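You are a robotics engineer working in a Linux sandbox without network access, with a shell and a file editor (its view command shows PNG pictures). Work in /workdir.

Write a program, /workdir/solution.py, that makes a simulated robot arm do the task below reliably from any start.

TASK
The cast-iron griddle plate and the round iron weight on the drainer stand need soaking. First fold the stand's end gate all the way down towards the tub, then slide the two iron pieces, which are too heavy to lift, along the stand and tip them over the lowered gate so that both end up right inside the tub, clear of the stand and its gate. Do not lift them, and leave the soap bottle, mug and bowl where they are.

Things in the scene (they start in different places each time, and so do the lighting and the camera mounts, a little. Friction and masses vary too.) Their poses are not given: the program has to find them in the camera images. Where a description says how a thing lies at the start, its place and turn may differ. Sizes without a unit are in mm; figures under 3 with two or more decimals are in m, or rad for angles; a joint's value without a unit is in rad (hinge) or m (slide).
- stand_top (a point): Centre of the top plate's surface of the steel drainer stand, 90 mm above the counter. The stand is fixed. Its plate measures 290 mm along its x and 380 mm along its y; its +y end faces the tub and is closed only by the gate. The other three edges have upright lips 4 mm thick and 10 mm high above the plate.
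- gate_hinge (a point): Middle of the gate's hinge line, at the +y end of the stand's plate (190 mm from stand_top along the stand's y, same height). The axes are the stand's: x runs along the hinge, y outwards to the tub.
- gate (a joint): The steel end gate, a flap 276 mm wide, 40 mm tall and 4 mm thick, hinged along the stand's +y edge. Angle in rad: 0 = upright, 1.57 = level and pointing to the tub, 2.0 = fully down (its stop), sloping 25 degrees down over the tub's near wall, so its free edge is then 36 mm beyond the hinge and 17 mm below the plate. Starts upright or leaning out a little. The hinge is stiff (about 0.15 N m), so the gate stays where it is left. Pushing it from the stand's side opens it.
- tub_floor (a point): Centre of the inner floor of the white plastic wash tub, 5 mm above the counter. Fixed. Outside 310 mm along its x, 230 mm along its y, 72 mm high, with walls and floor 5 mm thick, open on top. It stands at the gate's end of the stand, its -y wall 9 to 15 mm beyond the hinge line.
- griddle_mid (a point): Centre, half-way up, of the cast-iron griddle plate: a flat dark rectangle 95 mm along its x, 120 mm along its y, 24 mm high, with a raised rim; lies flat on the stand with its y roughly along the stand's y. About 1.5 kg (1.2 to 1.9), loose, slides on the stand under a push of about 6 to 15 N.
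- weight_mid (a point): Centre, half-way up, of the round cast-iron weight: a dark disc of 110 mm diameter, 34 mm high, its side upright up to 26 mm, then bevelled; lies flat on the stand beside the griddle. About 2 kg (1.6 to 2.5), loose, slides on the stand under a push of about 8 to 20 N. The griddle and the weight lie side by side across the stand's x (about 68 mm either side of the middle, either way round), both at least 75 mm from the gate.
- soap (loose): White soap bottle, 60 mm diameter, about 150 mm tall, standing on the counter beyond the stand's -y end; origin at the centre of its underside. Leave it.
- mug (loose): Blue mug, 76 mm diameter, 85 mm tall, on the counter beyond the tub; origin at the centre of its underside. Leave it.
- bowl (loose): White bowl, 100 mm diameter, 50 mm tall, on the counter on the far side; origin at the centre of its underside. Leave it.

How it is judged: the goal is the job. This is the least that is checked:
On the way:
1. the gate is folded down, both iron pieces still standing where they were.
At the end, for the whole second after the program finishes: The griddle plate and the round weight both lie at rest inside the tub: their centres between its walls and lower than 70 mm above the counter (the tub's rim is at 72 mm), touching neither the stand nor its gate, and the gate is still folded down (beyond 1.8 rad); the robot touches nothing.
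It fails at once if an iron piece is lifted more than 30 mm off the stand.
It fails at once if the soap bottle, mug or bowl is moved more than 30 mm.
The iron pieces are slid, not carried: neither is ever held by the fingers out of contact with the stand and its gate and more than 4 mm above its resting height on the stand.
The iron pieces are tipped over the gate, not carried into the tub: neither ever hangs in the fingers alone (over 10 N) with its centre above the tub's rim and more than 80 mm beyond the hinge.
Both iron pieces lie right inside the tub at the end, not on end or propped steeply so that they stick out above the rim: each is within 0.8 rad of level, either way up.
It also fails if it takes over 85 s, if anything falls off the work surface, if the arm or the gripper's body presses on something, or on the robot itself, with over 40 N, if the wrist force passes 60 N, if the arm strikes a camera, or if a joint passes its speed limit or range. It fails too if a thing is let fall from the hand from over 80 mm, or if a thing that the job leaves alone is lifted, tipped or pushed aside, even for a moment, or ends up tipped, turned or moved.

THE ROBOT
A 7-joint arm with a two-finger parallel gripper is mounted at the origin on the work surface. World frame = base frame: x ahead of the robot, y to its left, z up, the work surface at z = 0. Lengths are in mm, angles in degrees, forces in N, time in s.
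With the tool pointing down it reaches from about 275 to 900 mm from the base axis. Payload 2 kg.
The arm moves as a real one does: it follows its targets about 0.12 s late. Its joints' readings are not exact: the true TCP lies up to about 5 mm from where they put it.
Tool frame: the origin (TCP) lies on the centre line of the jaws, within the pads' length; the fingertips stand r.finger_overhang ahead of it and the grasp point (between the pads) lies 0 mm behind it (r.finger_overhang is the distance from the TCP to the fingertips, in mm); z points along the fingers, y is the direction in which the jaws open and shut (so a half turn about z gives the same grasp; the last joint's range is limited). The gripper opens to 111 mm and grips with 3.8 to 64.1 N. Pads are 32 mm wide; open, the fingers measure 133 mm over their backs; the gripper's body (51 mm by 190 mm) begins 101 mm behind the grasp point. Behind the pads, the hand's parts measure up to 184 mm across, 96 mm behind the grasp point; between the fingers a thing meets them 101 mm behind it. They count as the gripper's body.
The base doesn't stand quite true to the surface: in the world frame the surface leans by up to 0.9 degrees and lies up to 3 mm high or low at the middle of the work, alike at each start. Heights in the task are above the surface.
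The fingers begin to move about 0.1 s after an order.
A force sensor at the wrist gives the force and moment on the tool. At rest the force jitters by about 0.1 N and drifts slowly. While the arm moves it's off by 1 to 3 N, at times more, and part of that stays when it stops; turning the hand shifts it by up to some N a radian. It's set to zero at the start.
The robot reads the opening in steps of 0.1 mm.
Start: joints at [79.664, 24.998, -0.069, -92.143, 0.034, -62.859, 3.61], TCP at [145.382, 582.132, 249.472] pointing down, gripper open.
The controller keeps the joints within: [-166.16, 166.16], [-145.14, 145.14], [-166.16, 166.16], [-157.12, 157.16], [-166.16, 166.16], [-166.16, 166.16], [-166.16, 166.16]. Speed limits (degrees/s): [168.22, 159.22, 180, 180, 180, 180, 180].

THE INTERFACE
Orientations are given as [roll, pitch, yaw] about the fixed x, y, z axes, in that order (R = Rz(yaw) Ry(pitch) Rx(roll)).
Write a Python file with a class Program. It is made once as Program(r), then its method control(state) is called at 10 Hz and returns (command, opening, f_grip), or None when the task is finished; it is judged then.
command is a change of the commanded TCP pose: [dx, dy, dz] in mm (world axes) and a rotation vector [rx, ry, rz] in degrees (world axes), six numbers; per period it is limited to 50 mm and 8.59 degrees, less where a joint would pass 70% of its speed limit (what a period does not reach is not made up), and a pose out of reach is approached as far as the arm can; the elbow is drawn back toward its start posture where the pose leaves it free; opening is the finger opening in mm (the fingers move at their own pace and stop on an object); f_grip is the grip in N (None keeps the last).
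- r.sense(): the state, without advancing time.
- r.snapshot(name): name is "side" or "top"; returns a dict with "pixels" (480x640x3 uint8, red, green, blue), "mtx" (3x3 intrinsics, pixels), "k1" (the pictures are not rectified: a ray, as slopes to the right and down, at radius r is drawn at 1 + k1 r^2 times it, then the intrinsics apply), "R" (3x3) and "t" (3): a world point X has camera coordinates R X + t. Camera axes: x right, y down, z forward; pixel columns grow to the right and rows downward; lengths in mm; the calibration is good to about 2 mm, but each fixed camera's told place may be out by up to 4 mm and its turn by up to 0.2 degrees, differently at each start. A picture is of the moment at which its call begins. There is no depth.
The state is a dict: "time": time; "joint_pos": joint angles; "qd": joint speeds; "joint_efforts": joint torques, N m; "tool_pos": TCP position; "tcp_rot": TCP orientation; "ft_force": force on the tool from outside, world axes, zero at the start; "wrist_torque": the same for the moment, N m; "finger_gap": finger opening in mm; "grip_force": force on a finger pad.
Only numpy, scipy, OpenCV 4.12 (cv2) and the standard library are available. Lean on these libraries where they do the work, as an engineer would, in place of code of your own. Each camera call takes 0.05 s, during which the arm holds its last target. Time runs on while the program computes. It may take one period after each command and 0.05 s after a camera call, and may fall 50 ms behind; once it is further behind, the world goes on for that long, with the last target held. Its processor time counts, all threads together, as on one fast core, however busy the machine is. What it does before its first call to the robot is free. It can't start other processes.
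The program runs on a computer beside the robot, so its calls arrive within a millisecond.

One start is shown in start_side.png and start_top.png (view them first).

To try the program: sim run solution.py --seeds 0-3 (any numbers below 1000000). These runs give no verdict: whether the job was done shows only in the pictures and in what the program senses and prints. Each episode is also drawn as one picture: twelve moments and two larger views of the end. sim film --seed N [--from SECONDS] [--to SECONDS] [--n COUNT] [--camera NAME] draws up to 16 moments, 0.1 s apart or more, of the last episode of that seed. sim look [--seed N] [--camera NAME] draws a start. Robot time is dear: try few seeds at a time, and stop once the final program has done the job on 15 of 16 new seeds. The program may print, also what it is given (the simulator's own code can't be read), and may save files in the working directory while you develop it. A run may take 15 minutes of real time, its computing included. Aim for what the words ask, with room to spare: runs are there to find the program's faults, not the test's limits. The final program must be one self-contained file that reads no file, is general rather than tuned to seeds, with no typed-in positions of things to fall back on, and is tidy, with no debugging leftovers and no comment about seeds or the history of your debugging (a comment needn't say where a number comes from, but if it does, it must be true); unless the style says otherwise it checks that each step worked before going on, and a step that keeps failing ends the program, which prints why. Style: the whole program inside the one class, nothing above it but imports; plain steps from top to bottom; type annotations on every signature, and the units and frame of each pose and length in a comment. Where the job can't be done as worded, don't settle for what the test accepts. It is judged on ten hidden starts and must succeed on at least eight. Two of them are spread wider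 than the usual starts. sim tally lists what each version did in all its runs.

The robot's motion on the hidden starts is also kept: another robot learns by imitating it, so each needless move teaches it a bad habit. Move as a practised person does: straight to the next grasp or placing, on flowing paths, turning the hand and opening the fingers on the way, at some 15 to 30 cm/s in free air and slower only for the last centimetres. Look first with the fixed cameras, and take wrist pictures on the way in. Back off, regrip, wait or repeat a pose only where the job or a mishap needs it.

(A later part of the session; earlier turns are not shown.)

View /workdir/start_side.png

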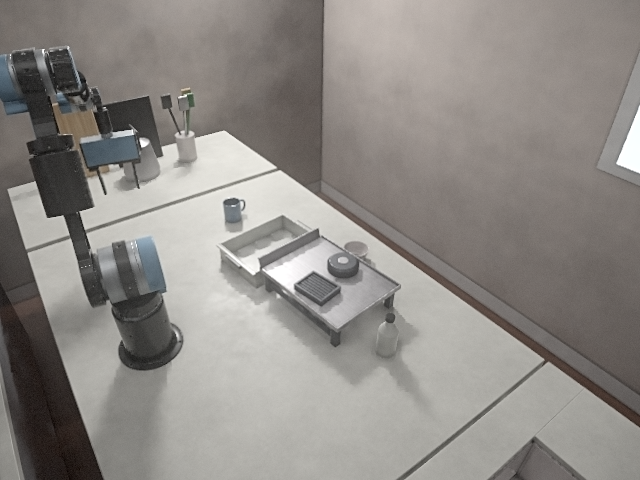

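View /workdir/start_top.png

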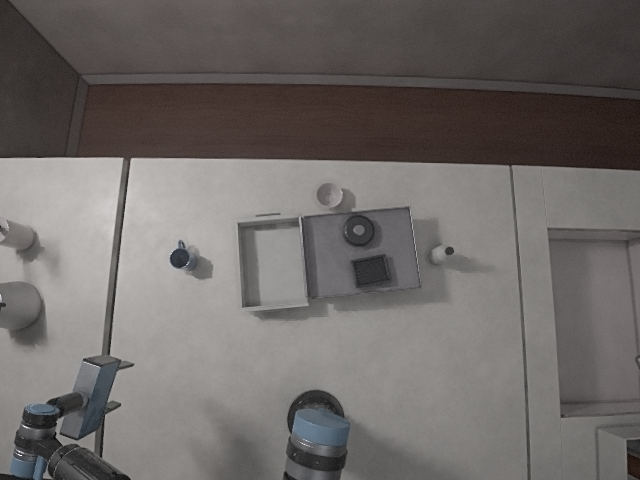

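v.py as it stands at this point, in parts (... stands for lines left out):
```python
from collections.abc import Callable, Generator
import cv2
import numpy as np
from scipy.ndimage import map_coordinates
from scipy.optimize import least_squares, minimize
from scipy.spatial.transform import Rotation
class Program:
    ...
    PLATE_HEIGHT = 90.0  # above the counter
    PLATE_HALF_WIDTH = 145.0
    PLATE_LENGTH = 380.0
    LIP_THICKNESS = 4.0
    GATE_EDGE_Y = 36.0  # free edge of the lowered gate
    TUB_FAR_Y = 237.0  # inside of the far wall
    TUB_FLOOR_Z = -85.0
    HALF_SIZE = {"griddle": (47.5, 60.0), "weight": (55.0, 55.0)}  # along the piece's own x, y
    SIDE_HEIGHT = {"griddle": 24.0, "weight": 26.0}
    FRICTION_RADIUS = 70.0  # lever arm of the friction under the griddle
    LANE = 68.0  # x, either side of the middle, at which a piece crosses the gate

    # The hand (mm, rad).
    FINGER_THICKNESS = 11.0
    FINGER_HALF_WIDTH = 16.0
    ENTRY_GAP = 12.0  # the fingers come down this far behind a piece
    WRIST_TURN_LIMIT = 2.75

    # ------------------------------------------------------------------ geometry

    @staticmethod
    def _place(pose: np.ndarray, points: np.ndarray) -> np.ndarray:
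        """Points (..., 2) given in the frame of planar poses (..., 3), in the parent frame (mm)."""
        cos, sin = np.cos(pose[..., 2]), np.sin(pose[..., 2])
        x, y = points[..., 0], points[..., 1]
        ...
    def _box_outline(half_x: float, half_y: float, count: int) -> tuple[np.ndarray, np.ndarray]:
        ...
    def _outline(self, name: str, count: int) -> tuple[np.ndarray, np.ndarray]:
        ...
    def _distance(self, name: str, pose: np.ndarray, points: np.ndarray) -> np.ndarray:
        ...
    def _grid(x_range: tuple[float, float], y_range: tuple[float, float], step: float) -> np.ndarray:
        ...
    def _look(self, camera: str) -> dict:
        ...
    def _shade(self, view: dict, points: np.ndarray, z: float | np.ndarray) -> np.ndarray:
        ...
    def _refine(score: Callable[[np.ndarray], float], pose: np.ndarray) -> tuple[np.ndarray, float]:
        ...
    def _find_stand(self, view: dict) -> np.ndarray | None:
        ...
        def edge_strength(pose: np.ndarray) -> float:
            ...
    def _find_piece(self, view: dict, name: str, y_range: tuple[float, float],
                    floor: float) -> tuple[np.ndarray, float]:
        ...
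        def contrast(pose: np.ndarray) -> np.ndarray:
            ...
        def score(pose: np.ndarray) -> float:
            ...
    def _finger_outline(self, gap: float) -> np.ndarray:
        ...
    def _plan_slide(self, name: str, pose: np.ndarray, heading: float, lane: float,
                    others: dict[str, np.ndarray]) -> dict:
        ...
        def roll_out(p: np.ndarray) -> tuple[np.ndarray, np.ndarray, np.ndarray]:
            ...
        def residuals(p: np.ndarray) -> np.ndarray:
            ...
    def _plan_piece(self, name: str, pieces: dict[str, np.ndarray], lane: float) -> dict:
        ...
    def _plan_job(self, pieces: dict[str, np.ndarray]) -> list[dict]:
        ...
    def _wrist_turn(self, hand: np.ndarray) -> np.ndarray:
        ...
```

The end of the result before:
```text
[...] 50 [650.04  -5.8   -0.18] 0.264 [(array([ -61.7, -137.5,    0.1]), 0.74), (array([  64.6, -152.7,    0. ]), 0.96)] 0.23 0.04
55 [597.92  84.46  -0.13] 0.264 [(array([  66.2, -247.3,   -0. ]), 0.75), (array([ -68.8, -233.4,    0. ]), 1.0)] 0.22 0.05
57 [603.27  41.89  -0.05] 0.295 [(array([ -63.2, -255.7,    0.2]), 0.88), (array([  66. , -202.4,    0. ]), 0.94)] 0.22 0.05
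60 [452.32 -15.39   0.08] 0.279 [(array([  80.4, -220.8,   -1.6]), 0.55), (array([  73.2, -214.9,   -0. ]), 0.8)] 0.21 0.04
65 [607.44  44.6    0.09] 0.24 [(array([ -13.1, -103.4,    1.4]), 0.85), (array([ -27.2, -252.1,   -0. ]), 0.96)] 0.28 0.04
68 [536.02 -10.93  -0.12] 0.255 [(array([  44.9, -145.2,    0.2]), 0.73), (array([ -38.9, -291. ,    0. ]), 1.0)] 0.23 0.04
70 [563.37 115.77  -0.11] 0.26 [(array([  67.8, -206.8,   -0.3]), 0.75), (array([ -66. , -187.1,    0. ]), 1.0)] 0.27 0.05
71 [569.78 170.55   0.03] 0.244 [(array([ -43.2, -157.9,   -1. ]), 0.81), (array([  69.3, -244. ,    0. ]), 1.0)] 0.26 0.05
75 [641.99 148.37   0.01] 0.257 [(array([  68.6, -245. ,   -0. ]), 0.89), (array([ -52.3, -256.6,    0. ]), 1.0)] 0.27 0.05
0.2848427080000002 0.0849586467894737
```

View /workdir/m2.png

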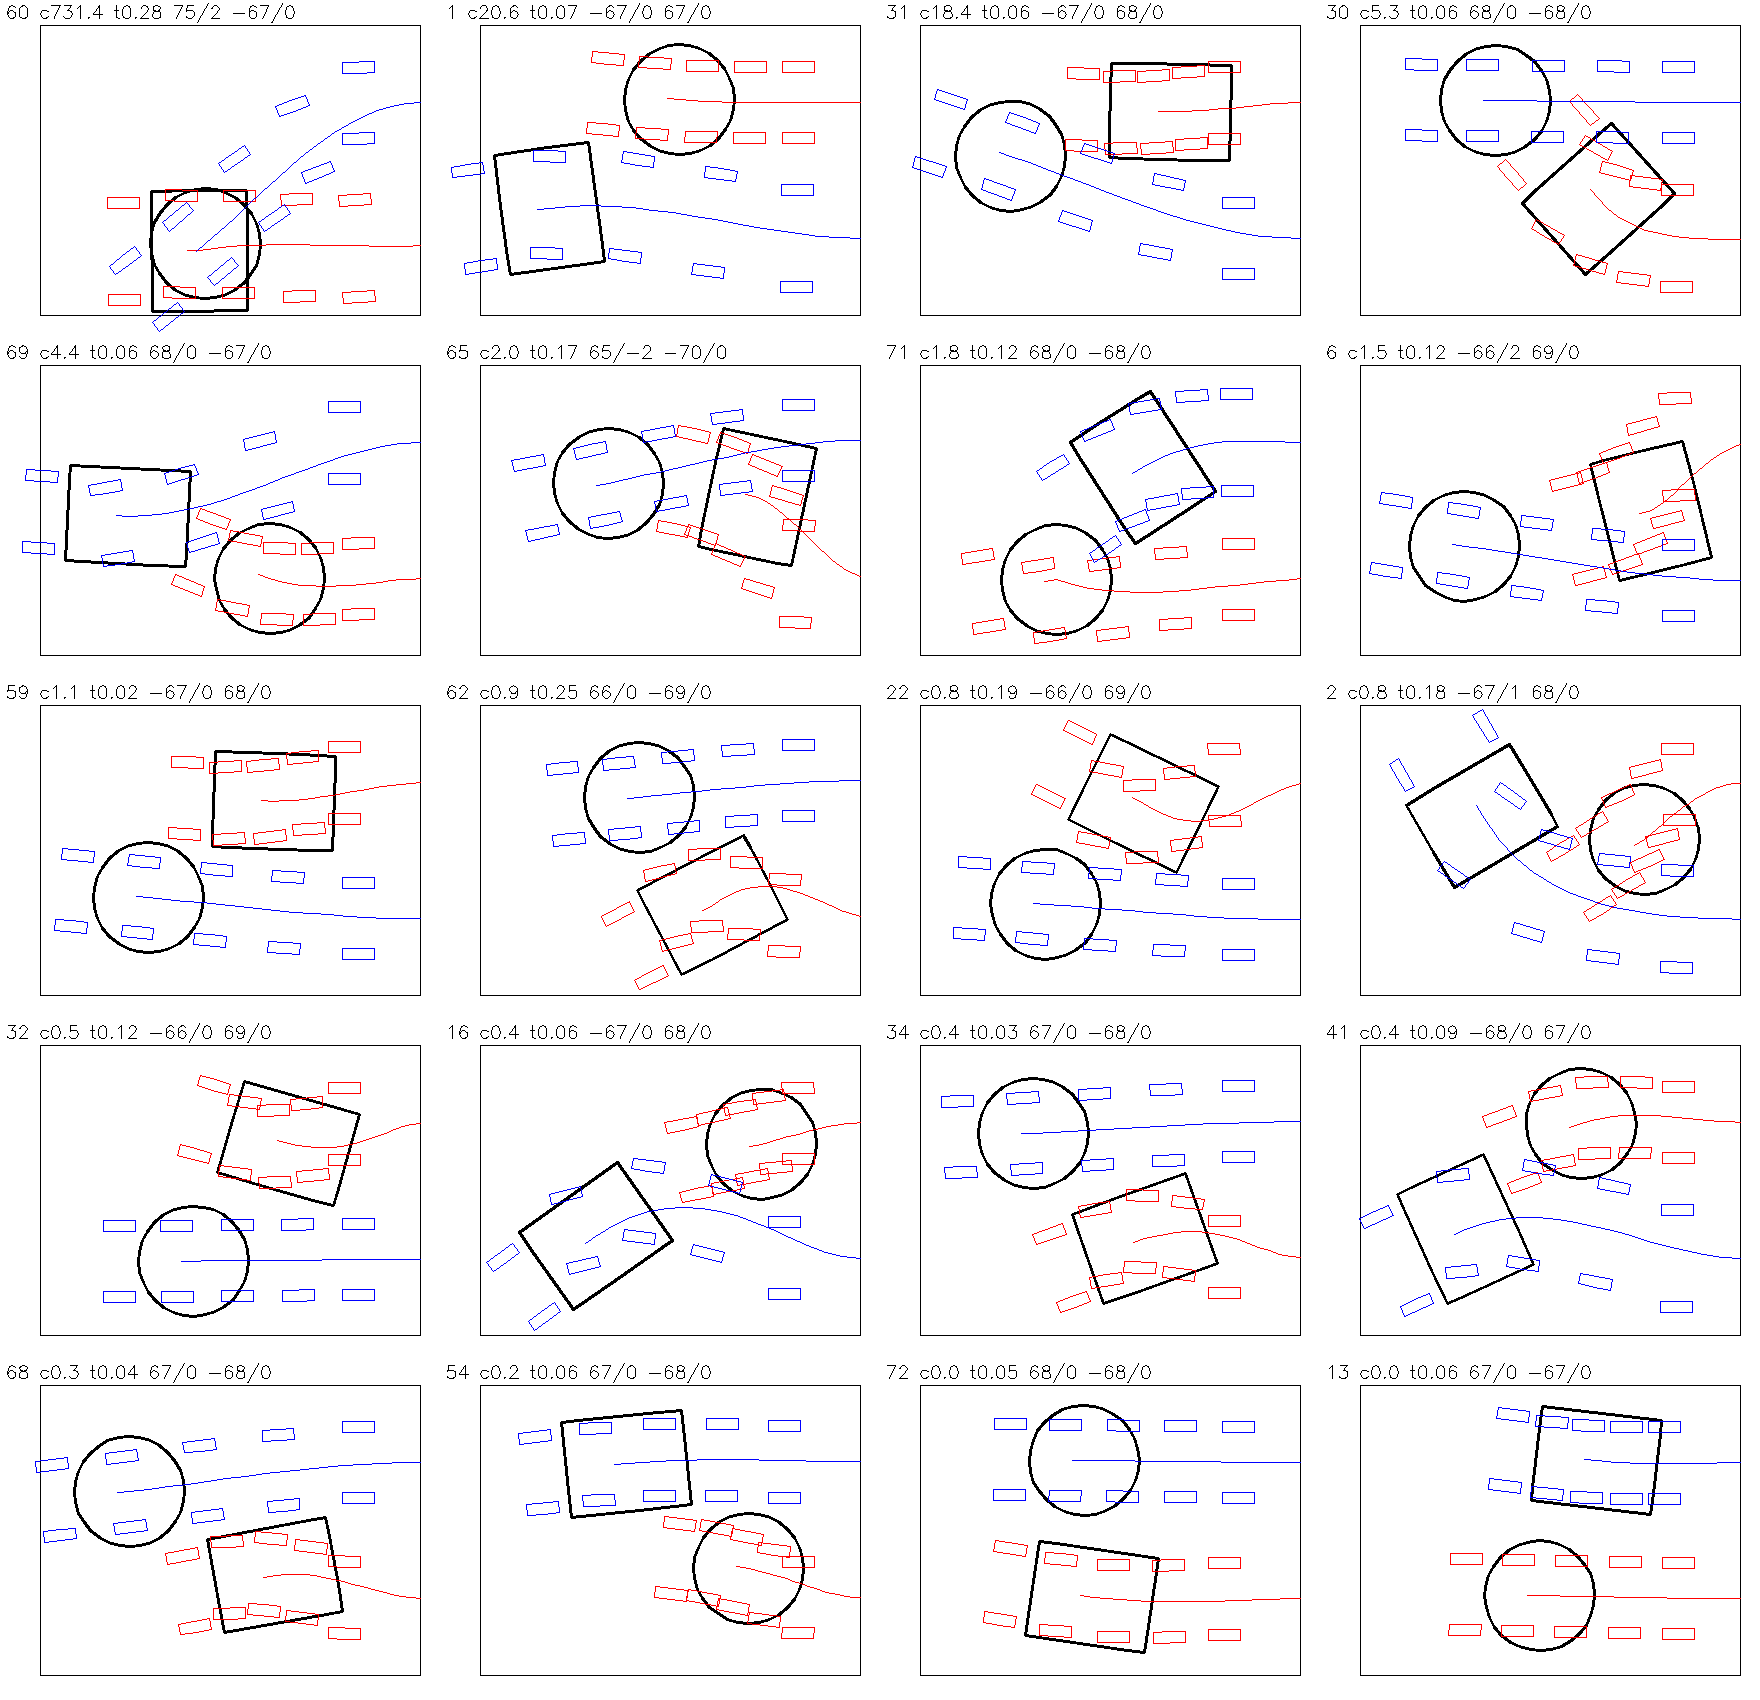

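```bash
cd /workdir; cat > p_main.py <<'E'
    def __init__(self, r: object) -> None:
        self.r = r
        self.state = r.sense()
        self.stand = np.zeros(3)
        self.hand = np.zeros(5)
        self.steps = self._job()
        self.log = []  #DBG

    def control(self, state: dict) -> tuple | None:
        self.state = state
        m = self._measured_hand(); f = self._place(np.array([0, 0, -self.stand[2]]), state["ft_force"][:2])  #DBG
        self.log.append([state["time"], *self.hand, *m, *f, state["ft_force"][2]])  #DBG
        out = next(self.steps, None)  #DBG
        if out is None: np.savetxt("/workdir/logs/%d_%d.txt" % tuple(self.stand[:2]), self.log, "%7.2f"); print("log %d_%d" % tuple(self.stand[:2]))  #DBG
        return out  #DBG
        return next(self.steps, None)

    def _job(self):
        view = self._look("top")
        self.stand = self._find_stand(view)
        pieces = {n: self._find_piece(view, n, (-380, 0), 0)[0] for n in self.HALF_SIZE}
        slides = self._plan_job(pieces)
        self.hand = self._measured_hand()
        print(self.stand, pieces)
        x = 0
        yield from self._follow([([x, -30, 85, 0, 0], 300), ([x, -30, 22, 0, 0], 150), ([x, 25, 20, 0, 0], 90), ([x, 40, 8, 0, 0], 60), ([x, 40, 0, 0, 0], 40), ([x, 40, -22, 0, 0], 15)], lambda: self.state["ft_force"][2] > 16)
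        for s in slides:
            h, g = s["hand"], s["gap"]
            path = [([*self.hand[:2], 60, 0, self.hand[4]], 250), ([*h[0, :2], 60, h[0, 2], g], 300), ([*h[0, :2], 14, h[0, 2], g], 100)]
            path += [([*p[:2], 14, p[2], g], 60 if i == 0 else 150) for i, p in enumerate(h[1:])]
            path += [([h[-1, 0], 5, 14, 0, g], 150), ([h[-1, 0], 50, -7, 0, g], 100)]
            yield from self._follow(path, lambda: np.linalg.norm(self.state["ft_force"]) > 35)
        yield from self._follow([([*self.hand[:2], 60, 0, g], 250), ([0, -150, 100, 0, g], 300)], lambda: False)

E
cat > p_motion.py <<'E'
    # ------------------------------------------------------------------ moving

    def _measured_hand(self) -> np.ndarray:
        """The hand pose (stand frame) that the robot reports."""
        position = self.state["tool_pos"]  # world
        x, y = self._place(np.array([0.0, 0.0, -self.stand[2]]), position[:2] - self.stand[:2])
        return np.array([x, y, position[2] - self.r.finger_overhang - self.PLATE_HEIGHT,
                         np.radians(self.state["tcp_rot"][2] - 90) - self.stand[2], self.state["finger_gap"]])

    def _command(self, hand: np.ndarray) -> tuple:
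        """The order that moves the target from the last hand pose to this one (stand frame)."""
        change, self.hand = hand - self.hand, hand
        dx, dy = self._place(np.array([0.0, 0.0, self.stand[2]]), change[:2])  # world
        return [dx, dy, change[2], 0.0, 0.0, np.degrees(change[3])], float(hand[4]), 40.0

    def _time_path(self, legs: list[tuple]) -> np.ndarray:
        """One hand pose per period along legs of (hand pose, mm/s), with the corners rounded."""
        poses = np.array([self.hand] + [pose for pose, _ in legs], dtype=float)
        change = np.diff(poses, axis=0)
        durations = np.maximum(np.linalg.norm(change[:, :3], axis=1) / [speed for _, speed in legs],
                               np.abs(change[:, 3]) / 0.9)
        times = np.append(0, np.cumsum(durations + 1e-6))
        ticks = np.arange(0.1, times[-1] + 0.3 + 0.1, 0.1)
        windows = ticks[:, None] - np.linspace(0, 0.3, 13)
        return np.column_stack([np.interp(windows, times, column).mean(1) for column in poses.T])

    def _follow(self, legs: list[tuple], blocked: Callable[[], bool]) -> Generator[tuple, None, bool]:
        for hand in self._time_path(legs):
            if blocked():
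                return False
            yield self._command(hand)
        return True
E
mkdir -p logs; cat p_head.py p_main.py p_vision.py p_plan.py p_motion.py > dev.py; sim run dev.py --seeds 3-4; ls logs pics
```

```text
seed 3: ran (17.46 s, 0.21 s of it while the program computed)
  peaks (forces smoothed over 0.04 s; joint_speed as a share of its limit): {'wrist_N': 33.47, 'joint_speed': 0.25}
  printed:
    [5.63483036e+02 1.32406052e+02 2.84158823e-02] {'griddle': array([ 6.90120714e+01, -1.92191186e+02,  7.71896300e-03]), 'weight': array([-6.83717179e+01, -2.36425963e+02, -1.35175061e-02])}
    log 563_132
seed 4: ran (16.96 s, 0.21 s of it while the program computed)
  peaks (forces smoothed over 0.04 s; joint_speed as a share of its limit): {'wrist_N': 33.13, 'joint_speed': 0.24}
  printed:
    [ 5.61031101e+02  3.14046840e+01 -1.43797165e-01] {'griddle': array([-6.59780050e+01, -1.94280700e+02, -1.35157186e-02]), 'weight': array([ 6.97156310e+01, -1.66287170e+02,  3.32054918e-02])}
    log 561_31
seed 3 drawn, picture: /workdir/pics/film_18_3.png
seed 4 drawn, picture: /workdir/pics/film_18_4.png
2 run
logs:
561_31.txt
563_132.txt

pics:
film_18_3.png
film_18_4.png
```

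View /workdir/pics/film_18_3.png

View /workdir/pics/film_18_4.png

```bash
cd /workdir; cat > lg <<'E'
awk -v a=${2:-0} -v b=${3:-99} '$1>=a&&$1<=b{printf "%.1f | %.0f %.0f %.1f | %.0f %.0f %.1f h%.2f g%.0f | %.0f %.0f %.0f\n",$1,$2,$3,$4,$7,$8,$9,$10,$11,$12,$13,$14}' logs/$1.txt
E
sh lg 563_132 1.5
```

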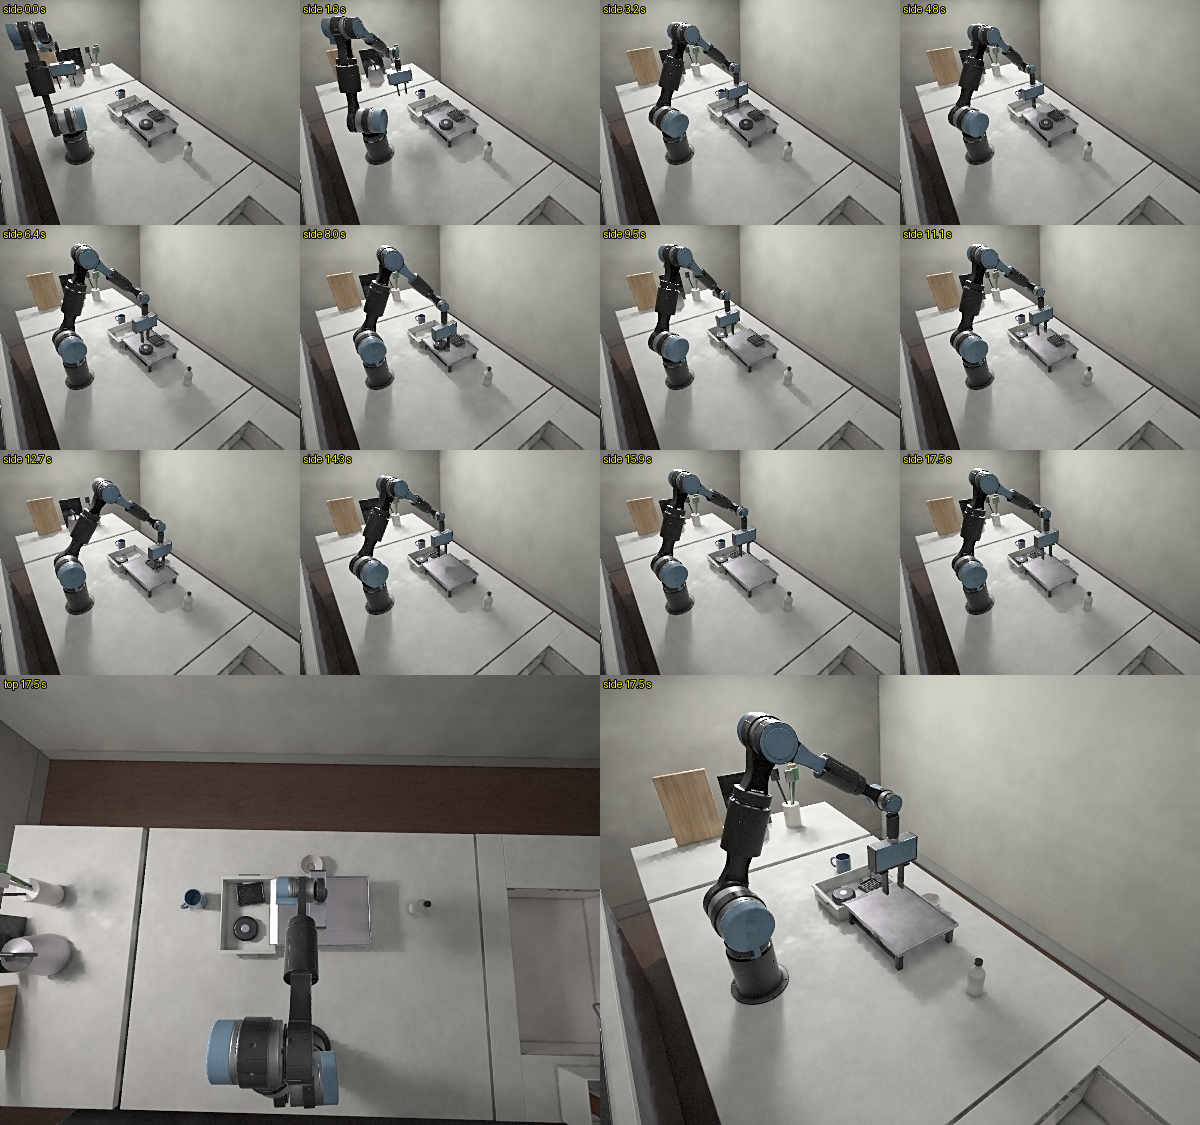

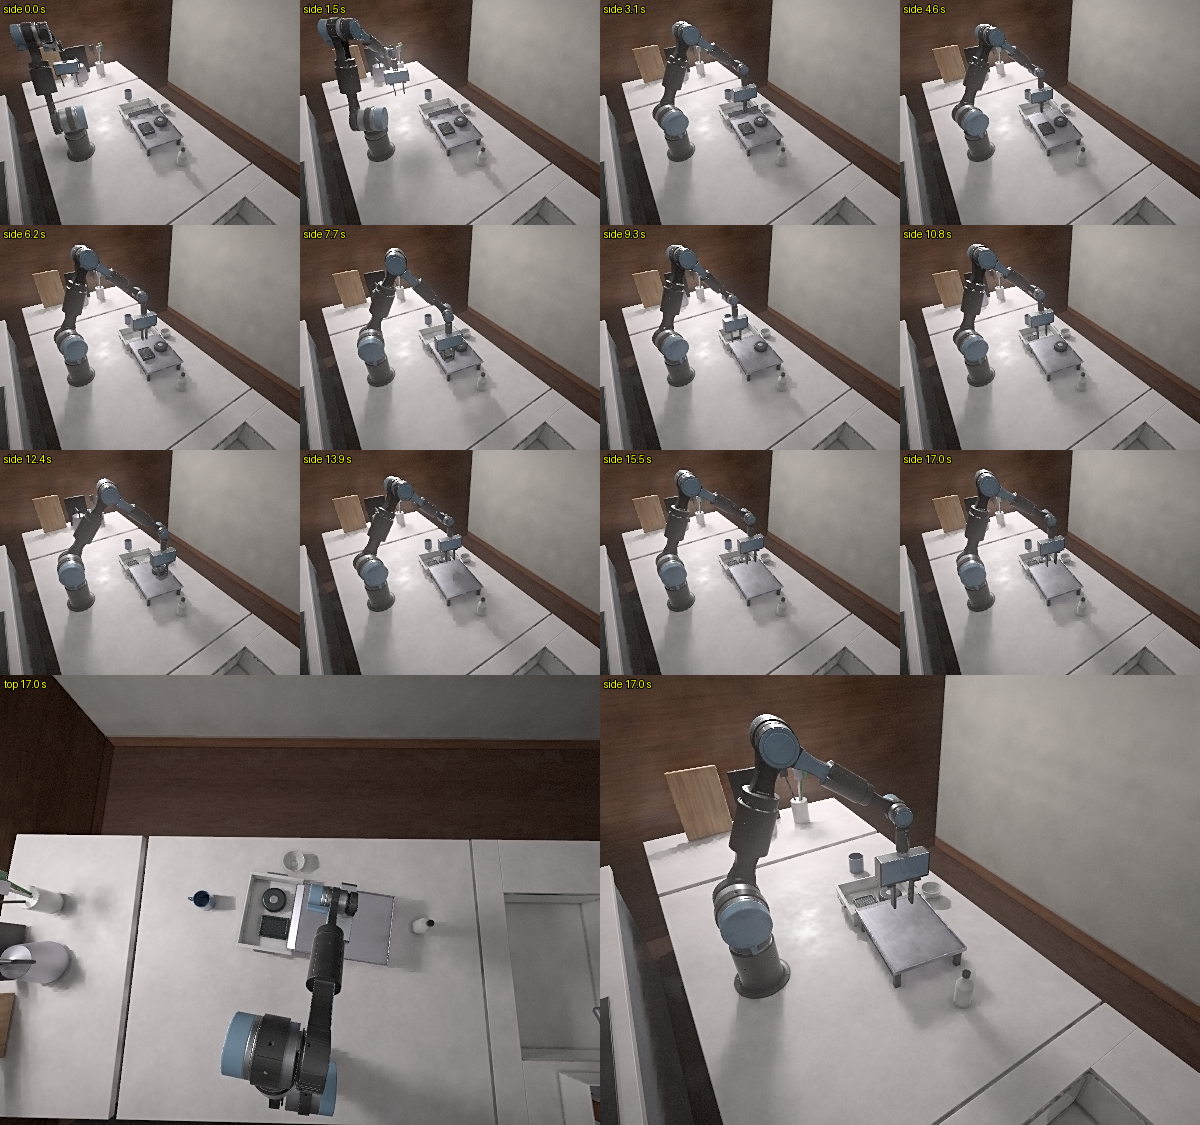

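```text
1.6 | -187 196 114.1 | -209 223 118.9 h-0.14 g57 | -1 -2 -2
1.7 | -168 173 111.1 | -189 200 116.6 h-0.13 g52 | -1 1 0
1.8 | -149 150 108.2 | -171 177 113.8 h-0.11 g47 | 1 -1 1
1.9 | -130 127 105.2 | -152 154 110.2 h-0.10 g42 | -0 -2 0
2.0 | -111 104 102.3 | -133 131 107.2 h-0.09 g36 | 1 -2 -1
2.1 | -92 81 99.3 | -114 108 104.3 h-0.08 g31 | -3 1 0
2.2 | -73 58 96.3 | -95 84 101.4 h-0.06 g26 | -1 0 -1
2.3 | -54 35 93.4 | -76 61 98.6 h-0.05 g21 | 2 0 -1
2.4 | -35 12 90.4 | -57 38 95.7 h-0.04 g16 | 0 1 -1
2.5 | -18 -9 86.3 | -38 15 92.6 h-0.03 g10 | -1 -0 2
2.6 | -6 -23 78.5 | -21 -6 88.3 h-0.02 g6 | -0 -0 1
2.7 | -1 -29 67.0 | -9 -22 80.9 h-0.02 g2 | 2 -1 -2
2.8 | 0 -30 52.4 | -2 -30 69.8 h-0.01 g0 | 1 -1 1
2.9 | 0 -30 38.2 | 0 -31 55.9 h-0.00 g0 | 0 -1 -0
3.0 | 0 -26 28.2 | -0 -29 41.3 h0.00 g0 | 0 -1 -2
3.1 | 0 -21 22.6 | -1 -26 30.1 h0.00 g0 | -1 -1 -1
3.2 | 0 -12 21.4 | -1 -21 23.8 h-0.00 g0 | -1 -0 -2
3.3 | 0 -3 21.0 | -1 -13 21.6 h-0.00 g0 | 0 -0 -1
3.4 | 0 6 20.7 | -1 -6 21.5 h0.00 g0 | -0 -11 -6
3.5 | 0 15 20.2 | -1 1 21.2 h0.00 g0 | -1 -11 -3
3.6 | 0 22 18.9 | -1 10 21.0 h-0.00 g0 | -2 -7 0
3.7 | 0 29 16.5 | -0 20 20.2 h0.00 g0 | -0 -6 1
3.8 | 0 34 13.0 | 0 28 18.2 h0.00 g0 | -0 -2 2
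3.9 | 0 37 9.2 | 0 34 14.8 h0.00 g0 | -1 -2 2
4.0 | 0 39 5.4 | 0 37 10.6 h0.00 g0 | -1 -3 3
4.1 | 0 40 2.0 | 1 39 6.6 h0.00 g0 | -1 -4 3
4.2 | 0 40 -0.6 | 1 40 3.0 h0.00 g0 | 0 -3 3
4.3 | 0 40 -2.5 | 1 41 0.3 h0.00 g0 | 0 -4 5
4.4 | 0 40 -4.0 | 1 41 -1.4 h0.00 g0 | -1 -4 6
4.5 | 0 40 -5.5 | 1 41 -2.9 h0.00 g0 | -2 -4 6
4.6 | 0 40 -7.0 | 1 40 -4.2 h0.00 g0 | -1 -4 6
4.7 | 0 40 -8.5 | 1 40 -5.8 h0.00 g0 | -1 -4 7
4.8 | 0 40 -10.0 | 1 40 -7.2 h0.00 g0 | -1 -3 7
4.9 | 0 40 -11.5 | 1 41 -8.7 h0.00 g0 | -1 -3 7
5.0 | 0 40 -13.0 | 1 41 -10.1 h0.00 g0 | -2 -3 12
5.1 | 0 40 -14.5 | 1 41 -10.5 h0.00 g0 | -5 -1 30
5.2 | 0 40 -9.7 | 1 41 -10.6 h0.00 g0 | -7 -2 33
5.3 | 0 40 2.8 | 0 41 -9.4 h0.00 g0 | 0 -0 -2
5.4 | -0 40 23.0 | -2 41 -1.5 h0.00 g0 | 0 0 -1
5.5 | -1 34 43.0 | -2 41 16.8 h0.00 g0 | -0 1 -1
5.6 | -4 19 55.4 | -2 38 37.5 h0.00 g1 | 2 1 -1
5.7 | -9 -5 60.0 | -3 25 52.9 h0.01 g3 | -0 2 2
5.8 | -15 -34 60.0 | -7 1 59.9 h0.01 g7 | 0 1 2
5.9 | -20 -64 60.0 | -13 -28 60.9 h0.00 g12 | -1 0 -0
6.0 | -26 -93 60.0 | -19 -58 60.6 h0.00 g17 | 0 0 -0
6.1 | -32 -123 60.0 | -25 -88 60.4 h0.00 g22 | -2 -2 1
6.2 | -38 -152 60.0 | -30 -118 60.5 h0.00 g27 | -1 -2 -1
6.3 | -43 -181 60.0 | -36 -147 60.5 h0.00 g32 | -1 3 -0
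6.4 | -49 -211 60.0 | -42 -176 60.5 h0.00 g37 | 0 2 -1
6.5 | -55 -240 60.0 | -48 -206 60.5 h-0.00 g42 | 0 -1 -0
6.6 | -60 -270 59.9 | -54 -235 60.7 h-0.00 g47 | -1 1 -0
6.7 | -65 -292 57.6 | -59 -264 60.9 h-0.00 g52 | -0 2 -1
6.8 | -68 -306 52.3 | -65 -288 59.1 h-0.01 g56 | 1 1 0
6.9 | -69 -311 43.9 | -68 -305 54.3 h-0.01 g59 | -1 0 -1
7.0 | -69 -311 33.9 | -68 -312 46.5 h-0.01 g60 | -0 -0 -0
7.1 | -69 -310 24.5 | -68 -311 36.0 h-0.00 g60 | 0 0 -0
7.2 | -68 -308 18.0 | -68 -309 26.0 h-0.00 g60 | -0 -0 -1
7.3 | -68 -304 14.6 | -69 -307 18.7 h-0.00 g60 | -0 -0 -1
7.4 | -68 -295 14.0 | -69 -303 15.1 h-0.00 g60 | -1 -1 -1
7.5 | -68 -283 14.0 | -69 -295 13.6 h-0.00 g60 | -1 -0 -1
7.6 | -68 -268 14.0 | -68 -285 13.8 h-0.00 g60 | -0 -6 -4
7.7 | -68 -253 14.0 | -69 -270 14.1 h-0.00 g60 | -2 -3 -4
7.8 | -68 -238 14.0 | -68 -254 14.4 h-0.00 g60 | -1 -3 -4
7.9 | -68 -223 14.0 | -68 -239 14.5 h-0.00 g60 | -1 -4 -3
8.0 | -68 -208 14.0 | -68 -224 14.4 h-0.00 g60 | -1 -3 -2
8.1 | -68 -193 14.0 | -68 -209 14.4 h-0.00 g60 | 0 -4 -3
8.2 | -68 -178 14.0 | -68 -195 14.4 h-0.00 g60 | -1 -4 -3
8.3 | -68 -163 14.0 | -68 -180 14.3 h-0.00 g60 | -2 -2 -2
8.4 | -68 -148 14.0 | -68 -165 14.3 h-0.00 g60 | 0 -3 -2
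8.5 | -68 -133 14.0 | -68 -150 14.3 h-0.00 g60 | -0 -3 -2
8.6 | -68 -118 14.0 | -68 -135 14.3 h-0.00 g60 | 1 -3 -3
8.7 | -68 -103 14.0 | -68 -120 14.3 h-0.00 g60 | -0 -2 -2
8.8 | -68 -88 14.0 | -68 -105 14.3 h-0.00 g60 | -0 -3 -2
8.9 | -68 -73 14.0 | -69 -90 14.2 h-0.00 g60 | -1 -3 -2
9.0 | -68 -58 14.0 | -69 -75 14.5 h-0.00 g60 | 1 -3 -4
9.1 | -68 -43 14.0 | -69 -60 15.0 h-0.00 g60 | 0 -2 -0
9.2 | -68 -28 14.0 | -68 -45 15.5 h-0.00 g60 | -0 -3 4
9.3 | -68 -13 13.9 | -68 -29 15.4 h-0.00 g60 | -1 0 -0
9.4 | -68 -0 12.7 | -68 -14 14.9 h0.00 g60 | -1 0 0
9.5 | -68 11 10.2 | -68 -1 13.5 h0.00 g60 | -1 -0 0
9.6 | -68 21 6.5 | -68 11 11.0 h0.00 g60 | -0 -1 1
9.7 | -68 30 2.2 | -68 20 7.2 h0.00 g60 | -1 -0 0
9.8 | -68 39 -1.9 | -68 29 3.0 h-0.00 g60 | -0 0 1
9.9 | -68 45 -4.9 | -68 38 -1.2 h-0.00 g60 | -0 -0 -0
10.0 | -68 49 -6.6 | -68 45 -4.5 h0.00 g60 | -0 -0 -1
10.1 | -68 50 -7.0 | -68 49 -6.3 h0.00 g60 | -0 1 -1
10.2 | -68 50 -2.2 | -68 50 -6.5 h0.00 g60 | -0 0 -1
10.3 | -68 50 10.3 | -69 50 -3.3 h-0.00 g60 | -0 -1 -1
10.4 | -68 49 29.8 | -69 50 7.7 h0.00 g60 | -1 -0 -2
10.5 | -64 41 47.5 | -68 50 26.1 h0.00 g60 | -3 -0 -1
10.6 | -57 25 57.5 | -64 45 45.1 h0.01 g60 | -1 2 1
10.7 | -47 -0 60.0 | -57 31 57.8 h0.01 g60 | -2 1 -1
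10.8 | -35 -28 60.0 | -47 7 62.5 h0.01 g60 | -1 2 -2
10.9 | -24 -56 60.0 | -36 -21 63.4 h0.01 g60 | 1 2 -1
11.0 | -12 -83 60.0 | -24 -50 62.9 h0.01 g60 | -1 0 -0
11.1 | -1 -111 60.0 | -13 -78 62.7 h0.00 g60 | -1 2 1
11.2 | 11 -139 60.0 | -1 -107 62.8 h0.00 g60 | -1 1 -2
11.3 | 22 -167 60.0 | 10 -134 62.9 h0.00 g61 | -1 1 -1
11.4 | 34 -194 60.0 | 22 -162 62.9 h0.00 g61 | -1 1 1
11.5 | 45 -222 60.0 | 33 -189 62.9 h0.00 g61 | -3 -0 -1
11.6 | 56 -248 59.6 | 45 -217 63.0 h0.00 g61 | -1 1 0
11.7 | 64 -267 56.5 | 55 -244 62.3 h0.00 g61 | 1 -2 0
11.8 | 69 -278 50.2 | 64 -265 59.2 h0.00 g61 | 0 -1 -1
11.9 | 70 -280 41.0 | 68 -277 52.6 h0.00 g61 | 0 -1 -1
12.0 | 70 -280 31.1 | 69 -280 43.4 h0.01 g61 | 0 0 -1
12.1 | 70 -279 22.3 | 70 -279 33.7 h0.01 g61 | -0 -0 -1
12.2 | 70 -277 16.7 | 70 -278 24.7 h0.01 g61 | -0 -0 -1
12.3 | 70 -271 14.2 | 69 -276 18.1 h0.01 g61 | -1 -0 0
12.4 | 70 -261 14.0 | 69 -271 14.9 h0.01 g61 | -0 -1 -1
12.5 | 69 -249 14.0 | 69 -262 13.4 h0.01 g61 | -0 -1 -2
12.6 | 69 -234 14.0 | 69 -251 13.6 h0.01 g61 | 2 -4 -4
12.7 | 69 -219 14.0 | 69 -236 14.1 h0.01 g61 | -1 -3 -2
12.8 | 69 -204 14.0 | 69 -220 14.4 h0.01 g61 | -0 -3 -3
12.9 | 69 -189 14.0 | 69 -205 14.6 h0.01 g61 | -1 -2 -4
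13.0 | 69 -174 14.0 | 69 -190 14.5 h0.01 g61 | 1 -2 -2
13.1 | 69 -159 14.0 | 69 -175 14.5 h0.01 g61 | -0 -3 -1
13.2 | 68 -144 14.0 | 69 -160 14.5 h0.00 g61 | -0 -3 -2
13.3 | 68 -129 14.0 | 69 -145 14.4 h0.00 g61 | -2 -4 -2
13.4 | 68 -114 14.0 | 69 -130 14.4 h0.00 g61 | -0 -3 1
13.5 | 68 -99 14.0 | 69 -115 14.4 h0.00 g61 | 1 -3 0
13.6 | 68 -84 14.0 | 68 -100 14.4 h0.00 g61 | -1 -4 -2
13.7 | 68 -69 14.0 | 68 -86 14.4 h0.00 g61 | -0 -4 1
13.8 | 68 -54 14.0 | 68 -70 14.8 h0.00 g61 | -2 -4 3
13.9 | 68 -39 14.0 | 69 -55 15.5 h0.00 g61 | -1 -3 1
14.0 | 68 -24 14.0 | 68 -39 14.9 h0.00 g61 | -2 0 0
14.1 | 68 -9 13.7 | 68 -24 14.3 h0.00 g61 | -3 1 0
14.2 | 68 4 12.1 | 68 -10 13.8 h0.00 g61 | -2 1 0
14.3 | 68 15 9.2 | 68 3 12.5 h0.00 g61 | -1 0 -1
14.4 | 68 24 5.2 | 68 14 9.9 h0.00 g61 | -0 -0 -0
14.5 | 68 33 1.0 | 68 23 6.0 h0.00 g61 | -0 1 -0
14.6 | 68 41 -2.9 | 68 32 1.6 h-0.00 g61 | -0 -1 -1
14.7 | 68 47 -5.5 | 68 40 -2.4 h-0.00 g61 | -0 -0 -1
14.8 | 68 50 -6.8 | 68 46 -5.2 h0.00 g61 | -1 1 -1
14.9 | 68 50 -7.0 | 68 50 -6.6 h0.00 g61 | -0 -0 -0
15.0 | 68 50 -2.2 | 68 50 -6.6 h0.00 g61 | -0 0 -1
15.1 | 68 50 10.3 | 67 50 -3.6 h0.00 g61 | -1 -1 -2
15.2 | 68 49 29.9 | 67 50 7.5 h0.00 g61 | 0 1 0
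15.3 | 65 41 49.3 | 67 49 26.5 h0.00 g61 | -2 1 -1
15.4 | 59 24 62.6 | 66 43 46.6 h0.00 g61 | 0 2 0
15.5 | 51 -1 70.2 | 62 29 62.1 h0.01 g61 | -0 1 0
15.6 | 41 -29 75.7 | 53 4 70.8 h0.00 g61 | 1 0 -0
15.7 | 32 -57 81.3 | 43 -24 76.8 h0.00 g61 | 2 1 1
15.8 | 22 -85 86.9 | 34 -53 82.4 h0.00 g61 | -0 -0 -1
15.9 | 13 -112 92.4 | 24 -81 88.0 h0.00 g61 | -1 -0 -2
16.0 | 6 -133 96.7 | 15 -108 93.5 h-0.00 g61 | 0 -1 -1
16.1 | 1 -146 99.2 | 8 -131 98.2 h-0.00 g61 | -3 -1 -2
16.2 | 0 -150 100.0 | 3 -145 101.1 h-0.01 g61 | -1 -1 -1
```

```bash
cd /workdir; sim film --seed 4 --from 8.5 --to 10.0 --n 16 --camera side; sh lg 561_31 3.2 5.6; echo; sh lg 561_31 7.4 10; echo; sh lg 561_31 12.2 14.6
```

```text
picture: /workdir/pics/part_0_4.png
3.3 | 0 -24 24.7 | -1 -27 34.9 h0.00 g0 | 1 -0 -1
3.4 | 0 -17 21.5 | -1 -23 26.2 h-0.00 g0 | 1 -0 0
3.5 | 0 -8 21.2 | -1 -17 22.3 h-0.00 g0 | 2 -1 -1
3.6 | 0 1 20.9 | -1 -8 21.5 h-0.00 g0 | 1 -0 0
3.7 | 0 10 20.5 | -1 -2 21.5 h0.00 g0 | 0 -11 -6
3.8 | 0 19 19.7 | -1 6 21.2 h-0.00 g0 | -0 -9 -1
3.9 | 0 26 17.8 | -0 15 20.6 h0.00 g0 | 0 -7 1
4.0 | 0 31 14.8 | -0 24 19.2 h0.00 g0 | -0 -5 1
4.1 | 0 36 11.0 | 0 31 16.5 h0.00 g0 | -0 -2 2
4.2 | 0 39 7.2 | 0 36 12.7 h0.00 g0 | -0 -4 3
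4.3 | 0 40 3.5 | 1 39 8.6 h0.00 g0 | 0 -3 2
4.4 | 0 40 0.5 | 1 40 4.6 h0.00 g0 | 1 -3 3
4.5 | 0 40 -1.7 | 1 41 1.4 h0.00 g0 | 1 -4 3
4.6 | 0 40 -3.3 | 1 41 -0.7 h0.00 g0 | 0 -2 5
4.7 | 0 40 -4.8 | 1 41 -2.2 h0.00 g0 | 1 -3 6
4.8 | 0 40 -6.3 | 1 41 -3.6 h0.00 g0 | 1 -4 7
4.9 | 0 40 -7.8 | 1 40 -5.1 h0.00 g0 | 1 -4 8
5.0 | 0 40 -9.3 | 1 40 -6.5 h0.00 g0 | -0 -4 8
5.1 | 0 40 -10.8 | 1 40 -8.0 h-0.00 g0 | -0 -3 7
5.2 | 0 40 -12.3 | 1 40 -9.5 h0.00 g0 | 0 -3 7
5.3 | 0 40 -13.8 | 1 40 -10.1 h0.00 g0 | -4 -2 30
5.4 | 0 40 -9.0 | 1 40 -10.2 h-0.00 g0 | -5 -1 34
5.5 | 0 40 3.5 | 0 41 -8.9 h-0.00 g0 | 1 -0 -1
5.6 | -0 40 23.6 | -2 41 -0.8 h-0.00 g0 | 1 1 -2

7.5 | -67 -267 14.0 | -68 -275 15.1 h-0.01 g61 | 0 -0 0
7.6 | -67 -255 14.0 | -67 -268 13.6 h-0.01 g61 | 1 -0 1
7.7 | -66 -241 14.0 | -67 -257 13.7 h-0.01 g61 | 1 -3 -3
7.8 | -66 -226 14.0 | -66 -242 14.1 h-0.00 g61 | 2 -4 -3
7.9 | -66 -211 14.0 | -66 -226 14.4 h0.00 g61 | 1 -2 -2
8.0 | -66 -196 14.0 | -65 -211 14.5 h0.01 g61 | -0 -1 -3
8.1 | -66 -181 14.0 | -65 -197 14.5 h0.01 g61 | 1 -3 -2
8.2 | -66 -166 14.0 | -65 -182 14.4 h0.01 g61 | 2 -5 -2
8.3 | -66 -151 14.0 | -66 -167 14.4 h0.01 g61 | 1 -2 -1
8.4 | -67 -136 14.0 | -66 -152 14.4 h0.01 g61 | 0 -2 -2
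8.5 | -67 -121 14.0 | -66 -137 14.3 h0.01 g61 | -1 -2 -2
8.6 | -67 -106 14.0 | -67 -122 14.3 h0.01 g61 | -1 -4 -3
8.7 | -68 -91 14.0 | -67 -107 14.3 h0.01 g61 | 2 -3 -2
8.8 | -68 -76 14.0 | -68 -92 14.3 h0.00 g61 | 1 -2 -3
8.9 | -68 -61 14.0 | -68 -77 14.3 h0.00 g61 | -0 -3 1
9.0 | -68 -46 14.0 | -68 -63 14.8 h0.00 g61 | 2 -3 5
9.1 | -68 -31 14.0 | -68 -47 15.5 h0.00 g61 | 0 0 1
9.2 | -68 -16 14.0 | -68 -31 15.3 h0.00 g61 | 0 -0 1
9.3 | -68 -2 13.0 | -68 -16 15.0 h0.00 g61 | 1 -1 0
9.4 | -68 10 10.7 | -68 -3 14.2 h0.00 g61 | 1 0 1
9.5 | -68 20 7.1 | -68 9 11.8 h0.00 g61 | 1 -0 1
9.6 | -68 29 2.9 | -68 19 8.1 h0.00 g61 | 1 -1 1
9.7 | -68 38 -1.3 | -68 28 3.7 h-0.00 g61 | 1 -0 1
9.8 | -68 45 -4.5 | -68 36 -0.6 h-0.00 g61 | 0 -0 1
9.9 | -68 49 -6.4 | -68 44 -4.0 h0.00 g61 | -0 -1 1
10.0 | -68 50 -7.0 | -68 48 -6.1 h0.00 g61 | 0 -1 -0

12.3 | 70 -206 14.0 | 71 -222 14.2 h0.01 g60 | 3 -6 1
12.4 | 70 -191 14.0 | 71 -210 14.3 h0.01 g60 | 3 -5 0
12.5 | 70 -176 14.0 | 70 -195 14.1 h0.01 g60 | 1 -6 1
12.6 | 69 -161 14.0 | 70 -179 14.2 h0.01 g60 | 0 -5 -1
12.7 | 69 -146 14.0 | 70 -164 14.1 h0.01 g60 | 1 -4 -0
12.8 | 69 -131 14.0 | 69 -148 14.1 h0.01 g60 | -0 -4 -1
12.9 | 69 -116 14.0 | 69 -133 14.1 h0.01 g60 | 0 -4 -2
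13.0 | 69 -101 14.0 | 69 -118 14.1 h0.01 g60 | 0 -5 -2
13.1 | 68 -86 14.0 | 68 -103 14.1 h0.01 g60 | -0 -5 -2
13.2 | 68 -71 14.0 | 68 -87 14.0 h0.00 g60 | 2 -5 -4
13.3 | 68 -56 14.0 | 68 -72 14.1 h0.00 g60 | 0 -3 -3
13.4 | 68 -41 14.0 | 68 -58 14.9 h0.00 g60 | -2 -4 2
13.5 | 68 -26 14.0 | 69 -43 16.0 h0.00 g60 | 1 -3 6
13.6 | 68 -11 13.8 | 69 -26 15.6 h0.00 g60 | 1 0 -0
13.7 | 68 2 12.4 | 68 -11 14.3 h0.00 g60 | -1 1 0
13.8 | 68 13 9.7 | 68 2 12.8 h0.00 g60 | -1 -1 -0
13.9 | 68 23 5.8 | 68 12 10.3 h0.00 g60 | 1 -1 -0
14.0 | 68 32 1.6 | 68 22 6.6 h0.00 g60 | -0 -0 0
14.1 | 68 40 -2.4 | 68 30 2.3 h-0.00 g60 | 1 1 -0
14.2 | 68 46 -5.2 | 68 39 -1.8 h-0.00 g60 | 1 1 -0
14.3 | 68 49 -6.7 | 68 46 -4.9 h0.00 g60 | 1 0 -0
14.4 | 68 50 -7.0 | 68 49 -6.5 h0.00 g60 | 0 0 0
14.5 | 68 50 -2.2 | 68 50 -6.6 h0.00 g60 | 1 -0 0
14.6 | 68 50 10.3 | 67 50 -3.5 h0.00 g60 | 1 -1 -0
```

View /workdir/pics/part_0_4.png

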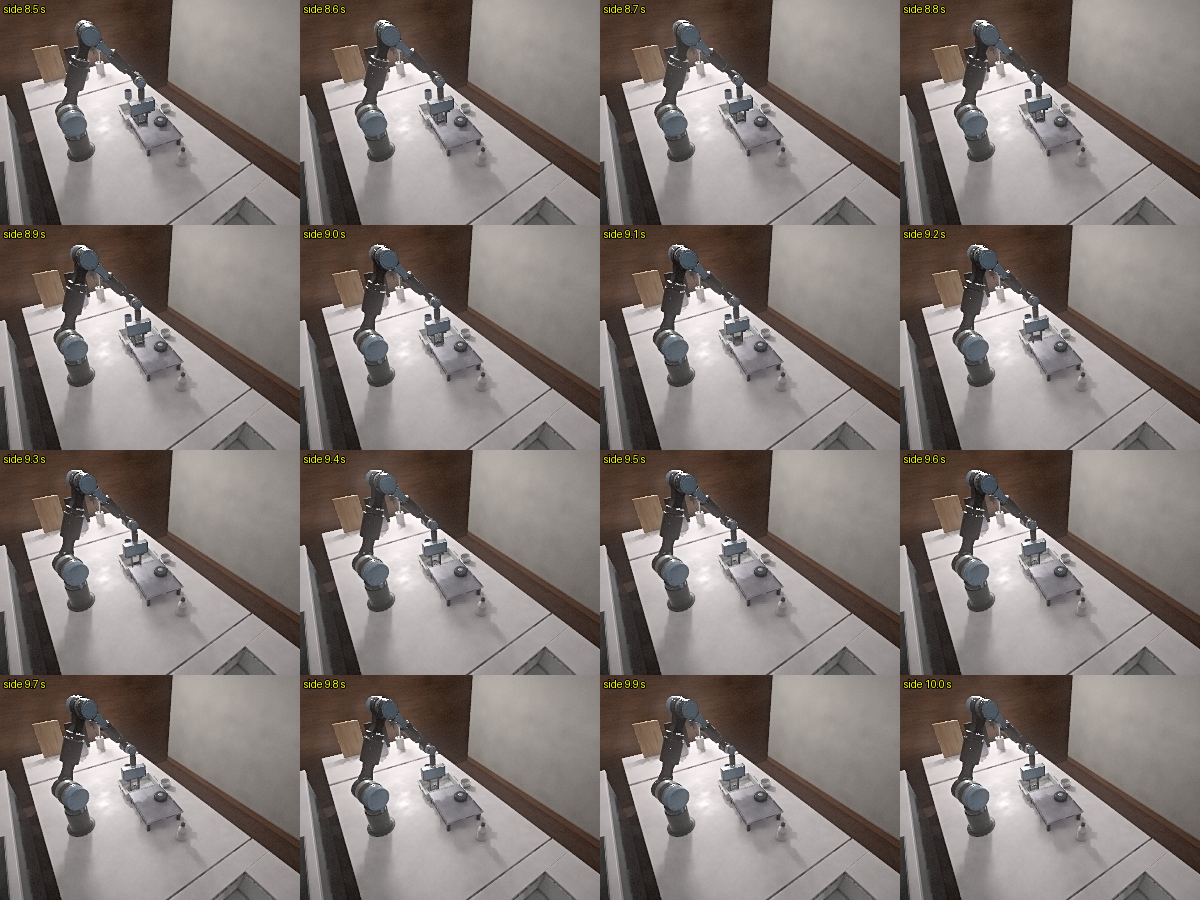

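```bash
cd /workdir; python3 - <<'E'
s=open('dev.py').read()
a=s.index("        x = 0\n"); b=s.index("    # ------------------------------------------------------------------ geometry")
s=s[:a]+'''        no=lambda:False
        def touch(p):
            for _ in range(3): yield self._command(self.hand.copy())
            f0=self.state["ft_force"].copy(); st=self.hand.copy()
            yield from self._follow([(p,8)],lambda:np.linalg.norm(self.state["ft_force"]-f0)>4)
            print(p,self._measured_hand().round(1),(self.state["ft_force"]-f0).round())
            yield from self._follow([(st,80)],no)
        for x,y in ((-105,-35),(105,-35),(105,-343),(-105,-343)):
            yield from self._follow([([*self.hand[:2],max(70,self.hand[2]),self.hand[3],0],250),([x,y,70,0,0],300),([x,y,50,0,0],80),([x,y,11,0,0],80)],no)
            yield from touch([x,y,-12,0,0]); z=min(l[8] for l in self.log[-12:])+4
            yield from self._follow([([x,y,z,0,0],30)],no)
            yield from touch([np.sign(x)*145,y,z,0,0])
            if y<-300: yield from touch([x,-380,z,0,0])

'''+s[b:]
open('probe.py','w').write(s)
E
sim run probe.py --seeds 3-4
```

```text
seed 3: ran (48.21 s, 0.16 s of it while the program computed)
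  peaks (forces smoothed over 0.04 s; joint_speed as a share of its limit): {'wrist_N': 32.3, 'joint_speed': 0.28}
  printed:
    [5.63483036e+02 1.32406052e+02 2.84158823e-02] {'griddle': array([ 6.90120714e+01, -1.92191186e+02,  7.71896300e-03]), 'weight': array([-6.83717179e+01, -2.36425963e+02, -1.35175061e-02])}
    [-105, -35, -12, 0, 0] [-104.8  -34.6    1.4    0.     0.4] [-5.  2. 27.]
    [np.int64(-145), -35, np.float64(5.34135823813827), 0, 0] [-128.8  -34.6    5.8    0.     0.4] [ 3. -1. -3.]
    [105, -35, -12, 0, 0] [ 1.052e+02 -3.460e+01  1.000e-01  0.000e+00  4.000e-01] [-2.  1. 13.]
    [np.int64(145), -35, np.float64(4.092862150929349), 0, 0] [132.7 -34.6   4.4   0.    0.4] [-3. -0.  2.]
    [105, -343, -12, 0, 0] [ 105.2 -342.6    0.5    0.     0.4] [-2.  2. 11.]
    [np.int64(145), -343, np.float64(4.514980278870453), 0, 0] [ 133.3 -342.6    4.8    0.     0.4] [-3.  0.  3.]
    [105, -380, np.float64(4.514980278870453), 0, 0] [ 105.2 -359.6    4.8    0.     0.4] [-1.  4.  1.]
    [-105, -343, -12, 0, 0] [-104.8 -342.6    1.8    0.     0.4] [-2.  3. 20.]
    [np.int64(-145), -343, np.float64(5.841894183207913), 0, 0] [-128.3 -342.6    6.3    0.     0.4] [ 5.  1. -4.]
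    [-105, -380, np.float64(5.841894183207913), 0, 0] [-104.8 -360.5    6.1    0.     0.4] [0. 5. 3.]
    log 563_132
seed 4: ran (48.2 s, 0.15 s of it while the program computed)
  peaks (forces smoothed over 0.04 s; joint_speed as a share of its limit): {'wrist_N': 25.86, 'joint_speed': 0.28}
  printed:
    [ 5.61031101e+02  3.14046840e+01 -1.43797165e-01] {'griddle': array([-6.59780050e+01, -1.94280700e+02, -1.35157186e-02]), 'weight': array([ 6.97156310e+01, -1.66287170e+02,  3.32054918e-02])}
    [-105, -35, -12, 0, 0] [-104.9  -34.6    1.5   -0.     0.4] [-2.  1. 12.]
    [np.int64(-145), -35, np.float64(5.485640393264916), 0, 0] [-123.5  -34.5    6.     0.     0.4] [ 5. -2. -5.]
    [105, -35, -12, 0, 0] [105.1 -34.6   0.3  -0.    0.4] [-2.  1. 12.]
    [np.int64(145), -35, np.float64(4.2776053566168315), 0, 0] [138.1 -34.6   4.6   0.    0.4] [-4.  2.  3.]
    [105, -343, -12, 0, 0] [ 105.1 -342.6    1.2   -0.     0.4] [-1.  3. 11.]
    [np.int64(145), -343, np.float64(5.237655014167018), 0, 0] [ 139.2 -342.6    5.5   -0.     0.4] [-6.  1.  3.]
    [105, -380, np.float64(5.237655014167018), 0, 0] [ 105.1 -359.1    5.5    0.     0.4] [0. 6. 3.]
    [-105, -343, -12, 0, 0] [-104.9 -342.6    2.5   -0.     0.4] [-1.  4. 22.]
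    [np.int64(-145), -343, np.float64(6.518416524999594), 0, 0] [-122.4 -342.6    6.9    0.     0.4] [ 4. -0. -3.]
    [-105, -380, np.float64(6.518416524999594), 0, 0] [-104.9 -360.5    6.8    0.     0.4] [1. 4. 3.]
    log 561_31
seed 3 drawn, picture: /workdir/pics/film_20_3.png
seed 4 drawn, picture: /workdir/pics/film_20_4.png
2 run
```

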